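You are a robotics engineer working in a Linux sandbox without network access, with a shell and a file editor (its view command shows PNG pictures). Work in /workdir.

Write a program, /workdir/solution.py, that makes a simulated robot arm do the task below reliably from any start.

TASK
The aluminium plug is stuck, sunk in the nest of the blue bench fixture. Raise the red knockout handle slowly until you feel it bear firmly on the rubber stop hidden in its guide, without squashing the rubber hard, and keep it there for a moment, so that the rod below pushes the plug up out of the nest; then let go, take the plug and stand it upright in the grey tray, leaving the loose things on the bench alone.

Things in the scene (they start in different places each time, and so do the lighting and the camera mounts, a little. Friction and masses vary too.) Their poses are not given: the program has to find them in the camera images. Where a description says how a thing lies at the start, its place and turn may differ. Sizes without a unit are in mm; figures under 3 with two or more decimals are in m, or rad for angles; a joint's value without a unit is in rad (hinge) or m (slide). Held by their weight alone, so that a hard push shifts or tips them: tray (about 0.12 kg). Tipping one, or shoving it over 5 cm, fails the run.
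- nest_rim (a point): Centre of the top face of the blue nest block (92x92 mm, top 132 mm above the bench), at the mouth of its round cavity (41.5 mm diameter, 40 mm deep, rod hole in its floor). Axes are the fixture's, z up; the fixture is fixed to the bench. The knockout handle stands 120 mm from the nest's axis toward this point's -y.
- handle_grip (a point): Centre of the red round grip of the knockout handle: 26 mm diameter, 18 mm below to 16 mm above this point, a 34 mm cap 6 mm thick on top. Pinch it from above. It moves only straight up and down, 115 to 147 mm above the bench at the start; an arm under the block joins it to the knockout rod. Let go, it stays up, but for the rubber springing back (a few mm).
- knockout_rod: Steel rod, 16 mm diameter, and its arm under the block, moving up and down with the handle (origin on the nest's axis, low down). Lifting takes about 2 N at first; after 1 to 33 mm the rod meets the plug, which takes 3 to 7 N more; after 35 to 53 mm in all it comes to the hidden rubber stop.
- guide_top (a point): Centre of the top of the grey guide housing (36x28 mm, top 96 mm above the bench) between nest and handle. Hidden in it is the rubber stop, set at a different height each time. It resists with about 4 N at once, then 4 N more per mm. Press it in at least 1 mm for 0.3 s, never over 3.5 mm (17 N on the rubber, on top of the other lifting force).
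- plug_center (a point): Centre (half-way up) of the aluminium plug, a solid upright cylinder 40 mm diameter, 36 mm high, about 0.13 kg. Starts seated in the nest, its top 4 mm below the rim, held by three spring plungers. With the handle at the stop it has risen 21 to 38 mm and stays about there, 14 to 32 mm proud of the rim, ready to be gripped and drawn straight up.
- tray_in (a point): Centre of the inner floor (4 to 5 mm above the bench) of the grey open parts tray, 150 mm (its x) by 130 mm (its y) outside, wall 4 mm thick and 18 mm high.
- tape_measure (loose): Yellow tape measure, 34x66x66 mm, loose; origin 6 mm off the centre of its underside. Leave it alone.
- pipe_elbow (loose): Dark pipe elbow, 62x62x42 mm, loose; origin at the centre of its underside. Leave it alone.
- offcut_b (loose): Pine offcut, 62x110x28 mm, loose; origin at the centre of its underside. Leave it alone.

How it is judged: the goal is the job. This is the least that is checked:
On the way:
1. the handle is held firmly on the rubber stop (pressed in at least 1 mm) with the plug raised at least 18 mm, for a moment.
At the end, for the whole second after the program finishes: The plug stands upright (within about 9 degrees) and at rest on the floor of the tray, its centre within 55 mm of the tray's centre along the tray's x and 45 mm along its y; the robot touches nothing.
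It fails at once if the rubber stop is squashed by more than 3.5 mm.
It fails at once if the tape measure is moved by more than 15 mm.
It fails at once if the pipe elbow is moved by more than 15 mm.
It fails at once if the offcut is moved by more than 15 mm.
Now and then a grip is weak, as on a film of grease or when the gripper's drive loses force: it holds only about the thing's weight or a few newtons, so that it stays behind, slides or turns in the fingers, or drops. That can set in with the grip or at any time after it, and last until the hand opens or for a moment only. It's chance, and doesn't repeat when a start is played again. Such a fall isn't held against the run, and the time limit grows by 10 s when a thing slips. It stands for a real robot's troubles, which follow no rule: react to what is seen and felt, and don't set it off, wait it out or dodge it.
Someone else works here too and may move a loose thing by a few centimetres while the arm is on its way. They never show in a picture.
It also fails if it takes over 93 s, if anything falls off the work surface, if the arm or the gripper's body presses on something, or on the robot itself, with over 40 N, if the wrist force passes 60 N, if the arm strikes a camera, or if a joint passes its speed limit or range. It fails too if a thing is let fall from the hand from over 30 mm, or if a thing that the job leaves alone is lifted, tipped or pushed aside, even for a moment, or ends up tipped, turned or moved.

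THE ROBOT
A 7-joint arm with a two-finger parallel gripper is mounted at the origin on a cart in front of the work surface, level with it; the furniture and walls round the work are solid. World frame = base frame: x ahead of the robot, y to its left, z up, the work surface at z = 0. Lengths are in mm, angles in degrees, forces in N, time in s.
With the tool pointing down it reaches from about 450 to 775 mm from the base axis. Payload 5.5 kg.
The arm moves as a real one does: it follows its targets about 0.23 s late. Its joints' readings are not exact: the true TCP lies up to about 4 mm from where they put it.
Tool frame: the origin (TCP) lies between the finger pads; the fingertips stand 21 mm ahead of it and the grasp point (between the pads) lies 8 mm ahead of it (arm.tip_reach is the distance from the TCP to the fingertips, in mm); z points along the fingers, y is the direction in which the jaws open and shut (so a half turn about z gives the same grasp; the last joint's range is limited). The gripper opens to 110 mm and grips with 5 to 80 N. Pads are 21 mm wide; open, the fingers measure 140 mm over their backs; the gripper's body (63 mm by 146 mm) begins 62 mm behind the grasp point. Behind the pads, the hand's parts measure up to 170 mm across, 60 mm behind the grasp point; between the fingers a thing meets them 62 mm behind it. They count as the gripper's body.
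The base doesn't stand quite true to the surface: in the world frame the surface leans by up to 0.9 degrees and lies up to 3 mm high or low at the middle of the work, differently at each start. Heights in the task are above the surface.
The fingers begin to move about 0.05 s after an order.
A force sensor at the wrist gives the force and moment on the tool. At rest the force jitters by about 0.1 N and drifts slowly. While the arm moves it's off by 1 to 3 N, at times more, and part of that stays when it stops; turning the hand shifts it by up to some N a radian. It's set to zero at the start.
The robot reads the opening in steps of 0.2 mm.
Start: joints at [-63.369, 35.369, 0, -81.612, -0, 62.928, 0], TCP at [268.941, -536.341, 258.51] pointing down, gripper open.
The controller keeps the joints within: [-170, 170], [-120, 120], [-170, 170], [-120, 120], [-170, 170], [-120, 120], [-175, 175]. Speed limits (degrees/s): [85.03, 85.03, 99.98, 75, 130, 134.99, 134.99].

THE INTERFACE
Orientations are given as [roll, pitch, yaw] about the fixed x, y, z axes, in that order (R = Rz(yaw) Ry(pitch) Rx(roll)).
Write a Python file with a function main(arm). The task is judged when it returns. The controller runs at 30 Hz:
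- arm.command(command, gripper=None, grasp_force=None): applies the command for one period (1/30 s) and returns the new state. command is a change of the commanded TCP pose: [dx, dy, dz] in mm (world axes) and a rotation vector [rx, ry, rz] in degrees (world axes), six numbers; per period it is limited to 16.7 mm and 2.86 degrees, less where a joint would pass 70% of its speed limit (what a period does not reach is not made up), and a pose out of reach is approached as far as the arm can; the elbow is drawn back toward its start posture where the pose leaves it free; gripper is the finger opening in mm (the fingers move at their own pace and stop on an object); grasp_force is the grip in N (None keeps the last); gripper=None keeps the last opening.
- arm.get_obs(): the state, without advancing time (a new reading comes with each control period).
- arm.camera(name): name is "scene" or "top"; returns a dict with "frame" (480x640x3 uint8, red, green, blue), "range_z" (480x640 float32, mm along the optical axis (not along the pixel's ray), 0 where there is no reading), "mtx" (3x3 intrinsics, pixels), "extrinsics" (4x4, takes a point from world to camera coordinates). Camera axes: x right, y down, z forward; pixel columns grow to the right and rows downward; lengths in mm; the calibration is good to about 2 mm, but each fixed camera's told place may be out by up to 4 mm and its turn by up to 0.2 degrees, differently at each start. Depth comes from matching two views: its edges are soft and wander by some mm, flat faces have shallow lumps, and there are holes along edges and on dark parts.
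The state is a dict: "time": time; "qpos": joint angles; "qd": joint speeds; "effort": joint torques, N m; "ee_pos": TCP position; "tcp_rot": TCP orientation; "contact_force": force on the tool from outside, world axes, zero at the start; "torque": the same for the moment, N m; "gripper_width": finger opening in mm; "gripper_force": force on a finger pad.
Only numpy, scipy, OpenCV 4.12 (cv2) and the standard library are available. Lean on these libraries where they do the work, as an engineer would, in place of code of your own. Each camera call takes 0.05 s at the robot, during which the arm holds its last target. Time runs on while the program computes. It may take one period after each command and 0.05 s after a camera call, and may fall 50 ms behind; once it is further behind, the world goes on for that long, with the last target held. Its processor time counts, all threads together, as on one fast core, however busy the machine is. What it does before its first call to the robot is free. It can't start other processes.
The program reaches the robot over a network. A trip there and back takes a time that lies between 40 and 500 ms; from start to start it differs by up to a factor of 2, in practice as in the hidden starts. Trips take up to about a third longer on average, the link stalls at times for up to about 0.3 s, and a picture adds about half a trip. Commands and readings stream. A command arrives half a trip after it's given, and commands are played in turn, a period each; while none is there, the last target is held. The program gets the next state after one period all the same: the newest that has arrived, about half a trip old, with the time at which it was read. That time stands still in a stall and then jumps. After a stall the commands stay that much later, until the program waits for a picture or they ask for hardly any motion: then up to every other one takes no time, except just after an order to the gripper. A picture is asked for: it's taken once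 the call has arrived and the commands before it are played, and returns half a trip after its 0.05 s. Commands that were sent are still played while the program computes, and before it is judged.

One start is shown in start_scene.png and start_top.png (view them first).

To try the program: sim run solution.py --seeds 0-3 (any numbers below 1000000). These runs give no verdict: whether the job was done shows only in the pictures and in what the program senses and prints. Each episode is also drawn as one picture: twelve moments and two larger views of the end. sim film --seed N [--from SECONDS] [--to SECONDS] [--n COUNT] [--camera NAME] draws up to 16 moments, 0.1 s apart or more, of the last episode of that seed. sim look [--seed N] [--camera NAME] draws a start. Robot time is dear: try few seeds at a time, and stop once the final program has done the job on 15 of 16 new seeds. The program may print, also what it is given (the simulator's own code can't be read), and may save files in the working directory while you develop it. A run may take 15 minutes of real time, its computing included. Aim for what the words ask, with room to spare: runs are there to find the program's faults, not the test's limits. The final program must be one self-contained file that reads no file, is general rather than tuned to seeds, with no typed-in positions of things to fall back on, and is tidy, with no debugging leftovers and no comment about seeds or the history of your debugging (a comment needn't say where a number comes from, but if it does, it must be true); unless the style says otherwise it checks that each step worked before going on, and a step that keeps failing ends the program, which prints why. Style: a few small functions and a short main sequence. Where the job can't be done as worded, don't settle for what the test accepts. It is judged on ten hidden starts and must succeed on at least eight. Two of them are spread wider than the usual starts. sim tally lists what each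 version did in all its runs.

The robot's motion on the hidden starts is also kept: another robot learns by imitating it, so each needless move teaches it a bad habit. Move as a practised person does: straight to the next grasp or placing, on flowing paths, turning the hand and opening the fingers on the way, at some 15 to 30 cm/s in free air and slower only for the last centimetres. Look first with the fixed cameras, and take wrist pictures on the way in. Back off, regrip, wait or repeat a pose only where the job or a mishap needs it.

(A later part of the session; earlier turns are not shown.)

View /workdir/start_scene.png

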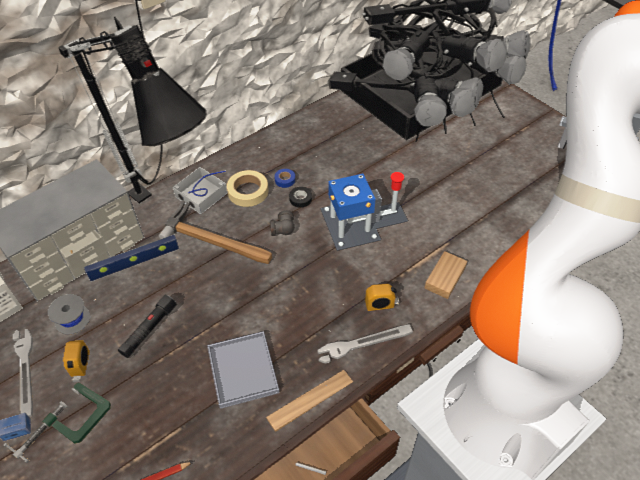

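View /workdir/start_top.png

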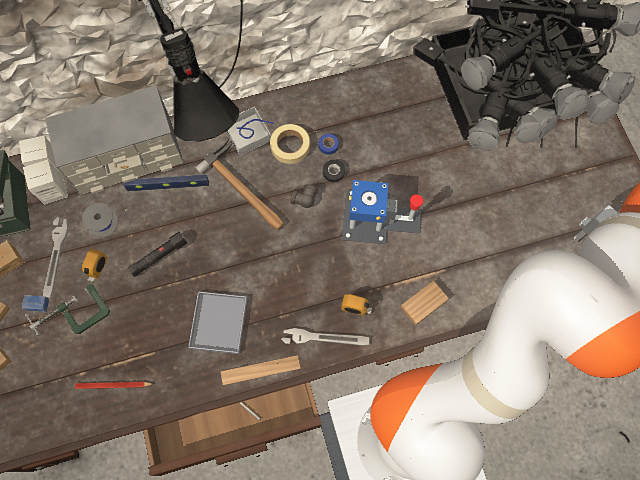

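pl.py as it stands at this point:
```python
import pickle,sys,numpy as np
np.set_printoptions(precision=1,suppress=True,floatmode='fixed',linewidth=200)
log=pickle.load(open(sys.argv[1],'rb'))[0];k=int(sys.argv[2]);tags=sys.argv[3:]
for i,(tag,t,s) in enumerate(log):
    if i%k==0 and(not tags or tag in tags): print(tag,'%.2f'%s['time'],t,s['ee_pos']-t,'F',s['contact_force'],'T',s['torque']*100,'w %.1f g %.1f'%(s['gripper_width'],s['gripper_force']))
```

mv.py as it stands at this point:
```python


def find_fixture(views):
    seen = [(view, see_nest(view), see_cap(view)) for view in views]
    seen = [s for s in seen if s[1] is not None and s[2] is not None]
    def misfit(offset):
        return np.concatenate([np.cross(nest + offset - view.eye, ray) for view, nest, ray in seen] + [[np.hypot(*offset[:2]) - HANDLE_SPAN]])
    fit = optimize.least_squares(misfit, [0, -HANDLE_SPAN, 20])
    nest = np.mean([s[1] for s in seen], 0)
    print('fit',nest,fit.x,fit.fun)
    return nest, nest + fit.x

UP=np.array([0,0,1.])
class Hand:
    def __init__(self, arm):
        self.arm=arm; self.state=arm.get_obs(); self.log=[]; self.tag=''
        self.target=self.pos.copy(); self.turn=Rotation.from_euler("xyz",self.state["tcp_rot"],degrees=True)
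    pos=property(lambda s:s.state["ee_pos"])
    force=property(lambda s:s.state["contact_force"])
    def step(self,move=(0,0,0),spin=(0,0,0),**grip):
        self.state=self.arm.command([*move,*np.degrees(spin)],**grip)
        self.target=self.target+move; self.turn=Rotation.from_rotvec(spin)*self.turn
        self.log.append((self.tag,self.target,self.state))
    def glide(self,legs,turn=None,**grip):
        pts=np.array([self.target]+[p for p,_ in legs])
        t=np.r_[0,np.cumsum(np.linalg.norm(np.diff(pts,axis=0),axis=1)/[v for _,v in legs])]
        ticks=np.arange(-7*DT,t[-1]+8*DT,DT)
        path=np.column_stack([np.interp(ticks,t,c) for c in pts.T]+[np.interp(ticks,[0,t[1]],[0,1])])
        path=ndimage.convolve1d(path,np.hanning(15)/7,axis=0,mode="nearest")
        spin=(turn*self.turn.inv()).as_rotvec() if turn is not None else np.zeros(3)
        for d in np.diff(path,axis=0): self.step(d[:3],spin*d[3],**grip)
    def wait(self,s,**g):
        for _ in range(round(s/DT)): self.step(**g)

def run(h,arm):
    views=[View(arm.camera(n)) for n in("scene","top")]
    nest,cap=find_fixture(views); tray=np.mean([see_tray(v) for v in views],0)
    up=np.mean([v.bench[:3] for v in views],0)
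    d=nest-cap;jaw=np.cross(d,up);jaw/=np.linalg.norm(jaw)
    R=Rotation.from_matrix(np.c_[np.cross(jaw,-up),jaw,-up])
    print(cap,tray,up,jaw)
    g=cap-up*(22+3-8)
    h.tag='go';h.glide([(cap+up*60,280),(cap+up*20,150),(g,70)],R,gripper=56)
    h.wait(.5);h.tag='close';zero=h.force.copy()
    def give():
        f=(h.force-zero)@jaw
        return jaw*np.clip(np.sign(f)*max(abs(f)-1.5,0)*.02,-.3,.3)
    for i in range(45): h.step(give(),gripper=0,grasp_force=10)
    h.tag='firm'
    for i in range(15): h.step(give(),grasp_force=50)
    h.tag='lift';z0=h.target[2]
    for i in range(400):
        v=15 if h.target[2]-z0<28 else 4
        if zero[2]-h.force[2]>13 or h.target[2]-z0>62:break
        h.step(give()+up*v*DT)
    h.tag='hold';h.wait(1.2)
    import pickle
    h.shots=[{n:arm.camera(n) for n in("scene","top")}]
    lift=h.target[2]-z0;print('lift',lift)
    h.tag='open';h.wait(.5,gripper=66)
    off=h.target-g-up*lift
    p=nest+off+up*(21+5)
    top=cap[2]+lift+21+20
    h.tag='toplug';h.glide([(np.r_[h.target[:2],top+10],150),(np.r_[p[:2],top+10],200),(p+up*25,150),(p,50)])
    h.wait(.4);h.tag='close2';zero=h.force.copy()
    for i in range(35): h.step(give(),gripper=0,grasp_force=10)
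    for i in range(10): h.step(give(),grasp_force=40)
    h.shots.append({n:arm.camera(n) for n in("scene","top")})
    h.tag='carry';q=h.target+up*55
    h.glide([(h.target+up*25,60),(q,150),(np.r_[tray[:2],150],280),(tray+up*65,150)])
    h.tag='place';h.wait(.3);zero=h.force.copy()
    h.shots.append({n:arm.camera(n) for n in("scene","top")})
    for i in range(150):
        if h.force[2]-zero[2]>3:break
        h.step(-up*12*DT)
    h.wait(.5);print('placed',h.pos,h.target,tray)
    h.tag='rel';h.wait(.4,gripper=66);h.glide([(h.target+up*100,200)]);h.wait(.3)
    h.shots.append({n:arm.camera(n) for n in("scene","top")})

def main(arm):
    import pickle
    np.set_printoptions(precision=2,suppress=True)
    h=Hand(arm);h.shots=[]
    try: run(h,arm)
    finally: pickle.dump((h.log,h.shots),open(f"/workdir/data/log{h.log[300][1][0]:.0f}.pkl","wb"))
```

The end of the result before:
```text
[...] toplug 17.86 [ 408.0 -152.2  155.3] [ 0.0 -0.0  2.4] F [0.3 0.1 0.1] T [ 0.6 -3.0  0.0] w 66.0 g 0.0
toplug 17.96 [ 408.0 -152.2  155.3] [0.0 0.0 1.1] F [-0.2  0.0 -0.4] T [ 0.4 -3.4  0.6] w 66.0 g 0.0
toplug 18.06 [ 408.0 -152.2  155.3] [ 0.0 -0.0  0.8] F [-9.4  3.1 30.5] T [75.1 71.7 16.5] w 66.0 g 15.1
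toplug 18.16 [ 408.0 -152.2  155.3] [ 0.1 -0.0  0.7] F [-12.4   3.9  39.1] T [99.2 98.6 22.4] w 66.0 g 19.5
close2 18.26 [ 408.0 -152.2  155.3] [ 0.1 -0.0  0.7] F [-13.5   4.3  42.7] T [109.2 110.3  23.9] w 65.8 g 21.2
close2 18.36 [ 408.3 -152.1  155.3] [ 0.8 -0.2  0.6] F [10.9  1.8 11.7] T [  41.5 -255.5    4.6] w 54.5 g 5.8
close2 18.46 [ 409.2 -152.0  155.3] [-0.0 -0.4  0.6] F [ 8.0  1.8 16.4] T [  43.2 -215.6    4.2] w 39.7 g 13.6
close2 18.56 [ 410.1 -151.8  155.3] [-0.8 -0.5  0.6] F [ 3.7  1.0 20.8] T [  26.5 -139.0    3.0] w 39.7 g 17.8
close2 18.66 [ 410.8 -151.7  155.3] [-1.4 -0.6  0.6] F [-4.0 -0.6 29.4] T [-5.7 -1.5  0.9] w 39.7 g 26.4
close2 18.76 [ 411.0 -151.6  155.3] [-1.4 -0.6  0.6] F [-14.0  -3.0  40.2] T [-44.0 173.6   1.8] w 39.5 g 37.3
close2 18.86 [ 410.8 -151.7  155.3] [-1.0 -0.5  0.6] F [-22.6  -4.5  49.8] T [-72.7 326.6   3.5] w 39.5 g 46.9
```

```bash
cd /workdir; cat > v4.py <<'E'
import pickle,numpy as np,cv2
def crop(c,p,r=45,k=7):
    q=c['mtx']@(c['extrinsics']@[*p,1])[:3];u,v=(q[:2]/q[2]).astype(int)
    f=cv2.copyMakeBorder(c['frame'],r,r,r,r,0)
    return cv2.resize(f[v:v+2*r,u:u+2*r,::-1],None,fx=k,fy=k,interpolation=cv2.INTER_CUBIC)
if __name__=='__main__':
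  a=pickle.load(open('data/log510.pkl','rb'))[1];b=pickle.load(open('data/log429.pkl','rb'))[1]
  L=[(a[0],(520,-60,185)),(a[1],(556,20,160)),(a[2],(426,320,50))]
  cv2.imwrite('z.png',np.vstack([np.hstack([crop(s[n],p) for s,p in L]) for n in('scene','top')]))
E
python3 v4.py; python3 pl.py data/log510.pkl 1 place | tail -5;  python3 pl.py data/log429.pkl 1 toplug | tail -8; python3 pl.py data/log510.pkl 1 close | head -12;python3 pl.py data/log510.pkl 1 lift | head -30
```

View /workdir/z.png

```text
place 23.18 [425.8 321.1  39.0] [-0.1 -0.0  3.1] F [ 0.9 -0.7 -1.6] T [-3.3 -6.5  1.0] w 39.5 g 40.0
place 23.22 [425.8 321.1  38.6] [-0.0 -0.0  3.2] F [ 1.1 -0.6 -1.3] T [-3.1 -4.4 -0.1] w 39.5 g 40.0
place 23.25 [425.8 321.1  38.2] [-0.1 -0.1  3.2] F [-3.2 -4.8 22.0] T [-66.6  72.2   2.0] w 39.5 g 40.0
place 23.28 [425.8 321.1  38.2] [-0.0 -0.1  3.0] F [-7.5 -8.0 40.6] T [-120.3  153.5    4.2] w 39.5 g 40.1
place 23.32 [425.8 321.1  38.2] [-0.0 -0.0  2.9] F [-11.0 -10.6  56.7] T [-171.1  226.9    5.0] w 39.5 g 40.1
toplug 17.96 [ 408.0 -152.2  155.3] [0.0 0.0 1.1] F [-0.2  0.0 -0.4] T [ 0.4 -3.4  0.6] w 66.0 g 0.0
toplug 17.99 [ 408.0 -152.2  155.3] [ 0.0 -0.0  0.8] F [-5.3  1.7 17.5] T [39.8 28.7  8.9] w 66.0 g 8.8
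toplug 18.02 [ 408.0 -152.2  155.3] [ 0.0 -0.0  0.8] F [-7.8  2.5 25.7] T [60.9 54.0 13.7] w 66.0 g 12.7
toplug 18.06 [ 408.0 -152.2  155.3] [ 0.0 -0.0  0.8] F [-9.4  3.1 30.5] T [75.1 71.7 16.5] w 66.0 g 15.1
toplug 18.09 [ 408.0 -152.2  155.3] [ 0.1 -0.0  0.8] F [-10.7   3.3  34.3] T [85.1 83.9 20.0] w 66.0 g 17.0
toplug 18.12 [ 408.0 -152.2  155.3] [ 0.1 -0.0  0.7] F [-11.7   3.8  37.1] T [93.5 93.0 20.9] w 66.0 g 18.4
toplug 18.16 [ 408.0 -152.2  155.3] [ 0.1 -0.0  0.7] F [-12.4   3.9  39.1] T [99.2 98.6 22.4] w 66.0 g 19.5
toplug 18.19 [ 408.0 -152.2  155.3] [ 0.1 -0.0  0.7] F [-13.0   4.1  40.8] T [104.3 103.0  23.1] w 66.0 g 20.2
close 3.84 [506.6 -89.5 145.7] [0.0 0.0 0.0] F [ 1.0 -0.8 -0.1] T [-3.4 -5.7 -1.2] w 56.0 g 0.0
close 3.88 [506.6 -89.5 145.7] [ 0.0 -0.0  0.0] F [ 1.2 -0.8 -0.2] T [-3.1 -4.7 -0.8] w 56.0 g 0.0
close 3.91 [506.6 -89.5 145.7] [-0.0  0.0  0.0] F [ 1.2 -0.6 -0.1] T [-3.6 -3.8 -0.7] w 55.3 g 0.0
close 3.94 [506.6 -89.5 145.7] [-0.0  0.0  0.0] F [ 1.0 -0.7 -0.2] T [-2.7 -4.3 -0.2] w 49.3 g 0.0
close 3.98 [506.6 -89.5 145.7] [-0.0  0.0 -0.0] F [ 1.2 -0.8  0.0] T [-3.6 -5.9 -0.0] w 39.1 g 0.0
close 4.01 [506.6 -89.5 145.7] [ 0.3 -0.1  0.1] F [18.3 -9.8  0.7] T [-146.5 -268.0   -7.6] w 28.0 g 14.7
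close 4.04 [506.9 -89.6 145.7] [ 0.6 -0.2  0.3] F [16.3 -7.1 -1.5] T [-103.1 -236.3   -0.8] w 28.2 g 10.0
close 4.08 [507.1 -89.7 145.7] [ 0.5 -0.2  0.3] F [14.7 -6.5 -1.9] T [ -94.7 -217.6    0.3] w 28.2 g 10.0
close 4.11 [507.4 -89.8 145.7] [ 0.2 -0.1  0.3] F [14.6 -6.4 -1.9] T [ -95.3 -217.2    0.5] w 28.2 g 10.0
close 4.14 [507.6 -89.9 145.7] [-0.0  0.0  0.3] F [14.4 -6.7 -2.0] T [ -96.5 -216.3   -0.5] w 28.2 g 10.0
close 4.17 [507.9 -90.0 145.7] [-0.2  0.1  0.3] F [14.2 -6.5 -1.8] T [ -95.7 -210.2   -0.2] w 28.2 g 10.0
close 4.21 [508.1 -90.1 145.7] [-0.4  0.2  0.3] F [13.9 -6.5 -1.7] T [ -93.5 -204.0    0.9] w 28.2 g 10.0
lift 5.84 [510.1 -90.9 146.2] [-0.1 -0.0 -0.5] F [-0.2 -2.3  1.9] T [-10.8  54.4  33.7] w 27.1 g 50.0
lift 5.88 [510.1 -90.9 146.7] [-0.2 -0.0 -1.0] F [-0.5 -2.3  2.0] T [-10.7  55.1  34.5] w 27.1 g 50.0
lift 5.91 [510.1 -90.9 147.2] [-0.2  0.0 -1.5] F [-0.5 -2.1  1.9] T [-11.4  55.5  32.8] w 27.1 g 50.0
lift 5.94 [510.1 -90.9 147.7] [-0.2  0.0 -2.0] F [-0.2 -1.9  1.2] T [-6.7 52.2 34.0] w 27.1 g 50.0
lift 5.97 [510.1 -90.9 148.2] [-0.2  0.0 -2.4] F [ 0.3 -1.1 -0.4] T [ 7.5 43.2 32.1] w 27.1 g 50.0
lift 6.01 [510.1 -91.0 148.7] [-0.2  0.0 -2.8] F [ 0.7 -0.1 -2.2] T [17.0 33.8 31.9] w 27.1 g 50.0
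lift 6.04 [510.1 -91.0 149.2] [-0.2  0.1 -3.2] F [ 0.9 -0.6 -2.2] T [13.4 34.2 32.1] w 27.1 g 50.0
lift 6.08 [510.1 -91.0 149.7] [-0.2  0.1 -3.4] F [ 0.7 -0.5 -2.2] T [11.8 33.9 32.1] w 27.1 g 50.0
lift 6.11 [510.1 -91.0 150.2] [-0.2  0.1 -3.5] F [ 0.8 -0.5 -2.1] T [12.4 34.6 32.2] w 27.1 g 50.0
lift 6.14 [510.1 -91.0 150.7] [-0.2  0.1 -3.7] F [ 0.7 -0.5 -2.3] T [12.8 34.3 32.3] w 27.1 g 50.0
lift 6.17 [510.1 -91.0 151.2] [-0.2  0.1 -3.8] F [ 0.7 -0.6 -2.1] T [13.4 35.3 32.2] w 27.1 g 50.0
lift 6.21 [510.2 -91.0 151.7] [-0.2  0.1 -3.9] F [ 0.6 -0.7 -2.3] T [13.2 34.6 32.6] w 27.1 g 50.0
lift 6.24 [510.2 -91.0 152.2] [-0.2  0.1 -3.9] F [ 0.6 -0.5 -2.4] T [12.5 34.4 32.2] w 27.1 g 50.0
lift 6.28 [510.2 -91.0 152.7] [-0.2  0.1 -4.0] F [ 0.6 -0.6 -2.2] T [13.7 35.0 31.9] w 27.1 g 50.0
lift 6.31 [510.2 -91.0 153.2] [-0.2  0.1 -4.0] F [ 0.5 -0.7 -2.5] T [14.4 35.3 32.3] w 27.1 g 50.0
lift 6.34 [510.2 -91.0 153.7] [-0.2  0.2 -4.0] F [ 0.7 -0.6 -2.3] T [13.7 35.4 32.2] w 27.1 g 50.0
lift 6.38 [510.2 -91.0 154.2] [-0.2  0.1 -4.1] F [ 1.0 -0.5 -2.5] T [15.0 36.0 32.5] w 27.1 g 50.0
lift 6.41 [510.2 -91.0 154.7] [-0.2  0.1 -4.1] F [ 0.8 -0.5 -2.4] T [13.5 35.8 32.5] w 27.1 g 50.0
lift 6.44 [510.2 -91.0 155.2] [-0.2  0.1 -4.1] F [ 0.5 -0.4 -2.4] T [14.2 36.4 32.2] w 27.1 g 50.0
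lift 6.47 [510.2 -91.0 155.7] [-0.2  0.1 -4.1] F [ 0.5 -0.3 -2.0] T [14.9 36.2 32.9] w 27.1 g 50.0
lift 6.51 [510.2 -91.0 156.2] [-0.2  0.1 -4.1] F [ 0.2 -0.7 -2.3] T [13.9 36.6 32.0] w 27.1 g 50.0
lift 6.54 [510.2 -91.0 156.7] [-0.2  0.1 -4.1] F [ 0.4 -0.7 -2.2] T [15.1 37.6 32.1] w 27.1 g 50.0
lift 6.58 [510.2 -91.0 157.2] [-0.2  0.1 -4.1] F [ 1.1  0.8 -5.1] T [36.4 25.8 30.8] w 27.1 g 50.0
lift 6.61 [510.2 -91.0 157.7] [-0.2  0.2 -4.1] F [ 1.3  0.9 -5.2] T [32.8 23.7 31.0] w 27.1 g 50.0
lift 6.64 [510.2 -91.0 158.2] [-0.2  0.2 -4.2] F [ 1.5  0.5 -5.0] T [31.3 22.7 30.6] w 27.1 g 50.0
lift 6.67 [510.2 -91.1 158.7] [-0.2  0.2 -4.2] F [ 1.4  0.6 -5.0] T [30.9 24.2 30.9] w 27.1 g 50.0
lift 6.71 [510.2 -91.1 159.2] [-0.2  0.2 -4.2] F [ 1.6  0.7 -5.1] T [30.1 22.6 31.4] w 27.1 g 50.0
lift 6.74 [510.2 -91.1 159.7] [-0.2  0.2 -4.2] F [ 1.3  0.7 -5.1] T [30.9 23.6 31.8] w 27.1 g 50.0
lift 6.78 [510.2 -91.1 160.2] [-0.2  0.2 -4.1] F [ 1.3  0.5 -5.2] T [32.1 24.2 30.7] w 27.1 g 50.0
lift 6.81 [510.2 -91.1 160.7] [-0.2  0.2 -4.2] F [ 1.4  0.4 -5.2] T [31.9 25.0 30.3] w 27.1 g 50.0
```

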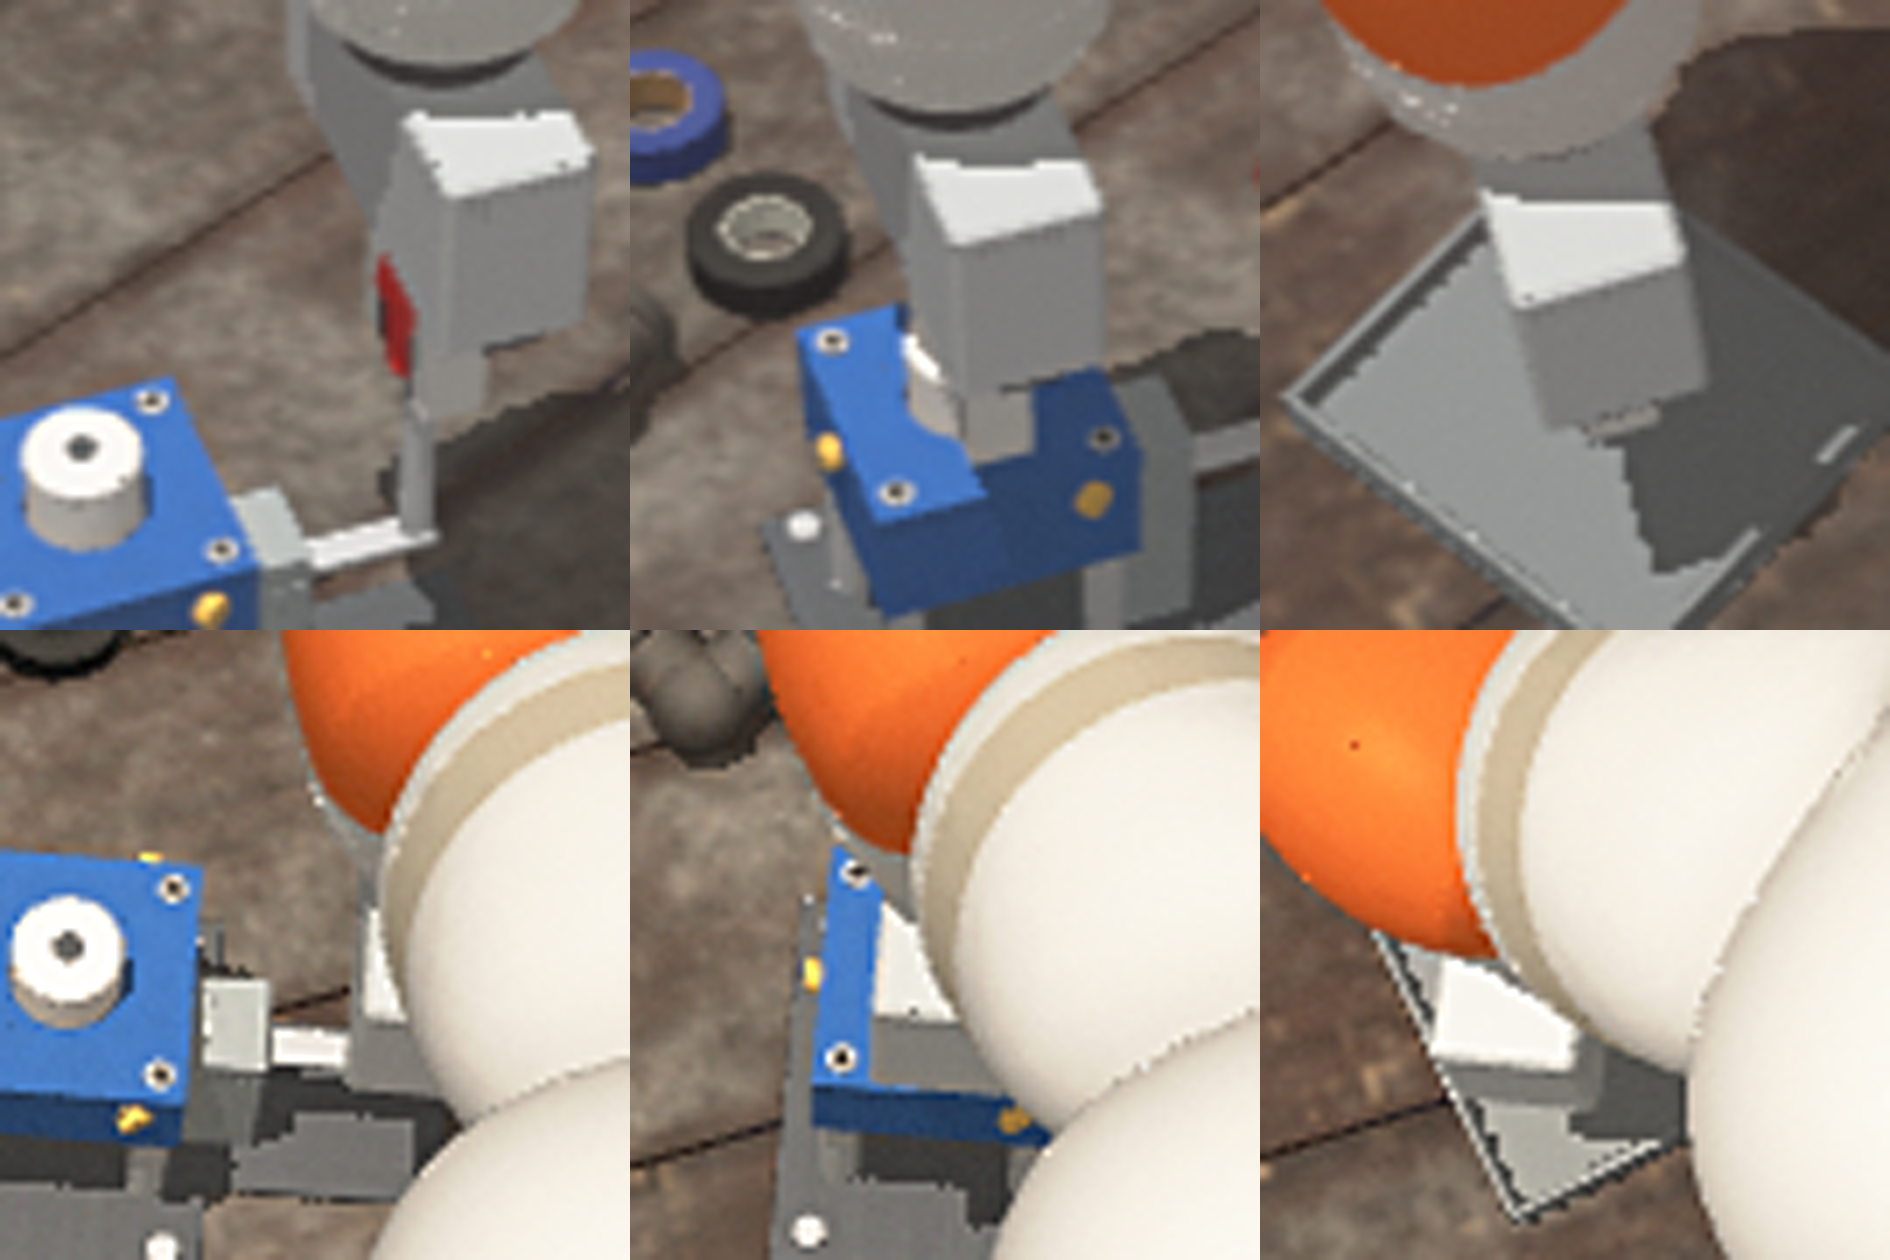

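```bash
cd /workdir; python3 - <<'E'
import pickle,numpy as np
for f in('510','429'):
    L=[(t,s) for g,t,s in pickle.load(open(f'data/log{f}.pkl','rb'))[0] if g in('lift','hold')]
    for t,s in L[-58:-18:2]: print('%.2f %.2f %.2f'%(t[2],s['ee_pos'][2],s['contact_force'][2]),np.round(s['tcp_rot'],2),s['gripper_width'])
    print()
s=open('mv.py').read()
a=s.index("    h.tag='firm'");b=s.index("def main")
s=s[:a]+'''    base=h.target.copy()
    for dz in (-9,-3,3,6,9,12,15,20,26,31):
        h.wait(.15,gripper=46);h.glide([(base+up*dz,100)]);h.wait(.2);h.wait(.4,gripper=0,grasp_force=10);w=h.state['gripper_width'];h.wait(.2,grasp_force=50)
        print(dz,w,h.state['gripper_width'],h.force-zero,h.state['torque'])
'''+s[b:]
open('probe.py','w').write(open('see.py').read()+s.replace('data/log','data/probe'))
E
sim run probe.py --seeds 1
```

```text
182.07 180.78 -5.03 [-179.56   -0.46   67.52] 27.125
182.34 181.07 -4.84 [-179.57   -0.46   67.53] 27.125
182.60 181.33 -5.06 [-179.56   -0.46   67.52] 27.125
182.87 181.61 -7.47 [-179.56   -0.46   67.52] 27.125
183.14 181.79 -8.46 [-179.56   -0.46   67.53] 27.125
183.40 182.03 -9.21 [-179.55   -0.46   67.53] 27.125
183.67 182.29 -10.04 [-179.56   -0.47   67.53] 27.125
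183.94 182.54 -10.73 [-179.55   -0.46   67.53] 27.125
184.20 182.78 -11.86 [-179.55   -0.47   67.53] 27.125
184.47 183.05 -12.41 [-179.55   -0.47   67.53] 27.125
184.74 183.30 -13.09 [-179.55   -0.47   67.54] 27.125
184.87 183.51 -13.65 [-179.55   -0.47   67.54] 27.125
184.87 183.77 -14.12 [-179.55   -0.47   67.53] 27.125
184.87 183.99 -14.56 [-179.54   -0.47   67.54] 27.125
184.87 184.16 -14.87 [-179.55   -0.47   67.54] 27.125
184.87 184.28 -14.89 [-179.54   -0.47   67.54] 27.125
184.87 184.32 -15.11 [-179.54   -0.47   67.54] 27.125
184.87 184.37 -14.98 [-179.54   -0.47   67.53] 27.125
184.87 184.38 -15.10 [-179.54   -0.47   67.54] 27.125
184.87 184.38 -15.05 [-179.54   -0.47   67.54] 27.125

174.10 172.81 -4.28 [-179.16   -0.26  100.12] 27.125
174.36 173.09 -4.32 [-179.16   -0.26  100.12] 27.125
174.63 173.34 -4.44 [-179.16   -0.26  100.12] 27.125
174.90 173.58 -6.90 [-179.16   -0.26  100.12] 27.125
175.16 173.80 -7.79 [-179.15   -0.27  100.12] 27.125
175.43 174.03 -8.78 [-179.15   -0.28  100.12] 27.125
175.70 174.28 -9.32 [-179.15   -0.28  100.12] 27.125
175.96 174.51 -10.27 [-179.14   -0.29  100.13] 27.125
176.23 174.75 -11.03 [-179.14   -0.29  100.13] 27.125
176.50 174.96 -11.81 [-179.13   -0.3   100.13] 27.125
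176.76 175.23 -12.50 [-179.13   -0.3   100.13] 27.125
176.90 175.48 -13.31 [-179.13   -0.3   100.13] 27.125
176.90 175.74 -14.09 [-179.13   -0.3   100.13] 27.125
176.90 175.93 -14.67 [-179.12   -0.31  100.13] 27.125
176.90 176.10 -16.21 [-179.12   -0.31  100.13] 27.125
176.90 176.20 -17.36 [-179.12   -0.32  100.13] 27.125
176.90 176.24 -18.12 [-179.12   -0.32  100.13] 27.125
176.90 176.25 -18.37 [-179.11   -0.32  100.13] 27.125
176.90 176.26 -18.71 [-179.11   -0.32  100.14] 27.125
176.90 176.26 -18.71 [-179.11   -0.32  100.13] 27.125

seed 1: ran (20.57 s)
  peaks (forces smoothed over 0.04 s; joint_speed as a share of its limit): {'wrist_N': 3.24, 'joint_speed': 0.35}
  printed:
    fit [ 407.18 -152.23  129.32] [  21.25 -118.22   10.89] [ 0.03  0.15 -0.11 -0.11 -0.2   0.04  0.12]
    [ 428.43 -270.45  140.2 ] [413.44 346.41   2.46] [ 0.01 -0.    1.  ] [ 0.98  0.18 -0.01]
    -9 27.993 27.125 [ 1.16 -0.27  1.71] [-0.03 -0.21 -0.  ]
    -3 27.993 27.125 [ 1.35  0.88 -2.1 ] [ 0.14 -0.26 -0.02]
    3 27.993 27.125 [ 1.36  0.85 -2.1 ] [ 0.15 -0.28 -0.02]
    6 27.993 27.342 [ 1.39  0.47 -1.3 ] [ 0.11 -0.25 -0.02]
    9 29.729 27.993 [ 1.51 -0.02  0.28] [ 0.04 -0.36 -0.03]
    12 31.465 27.776 [ 0.79  1.37 -1.23] [ 0.22 -0.15 -0.02]
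    15 33.201 32.116 [ 1.43  0.52 -1.68] [ 0.13 -0.29  0.  ]
    20 33.635 32.766999999999996 [ 1.49  0.59 -2.22] [ 0.16 -0.33 -0.01]
    26 33.635 32.766999999999996 [ 1.94  0.72 -2.15] [ 0.18 -0.35 -0.02]
    31 33.635 32.766999999999996 [ 1.9   0.47 -2.03] [ 0.16 -0.37 -0.03]
seed 1 drawn, picture: /workdir/pics/film_11_1.png
1 run
```

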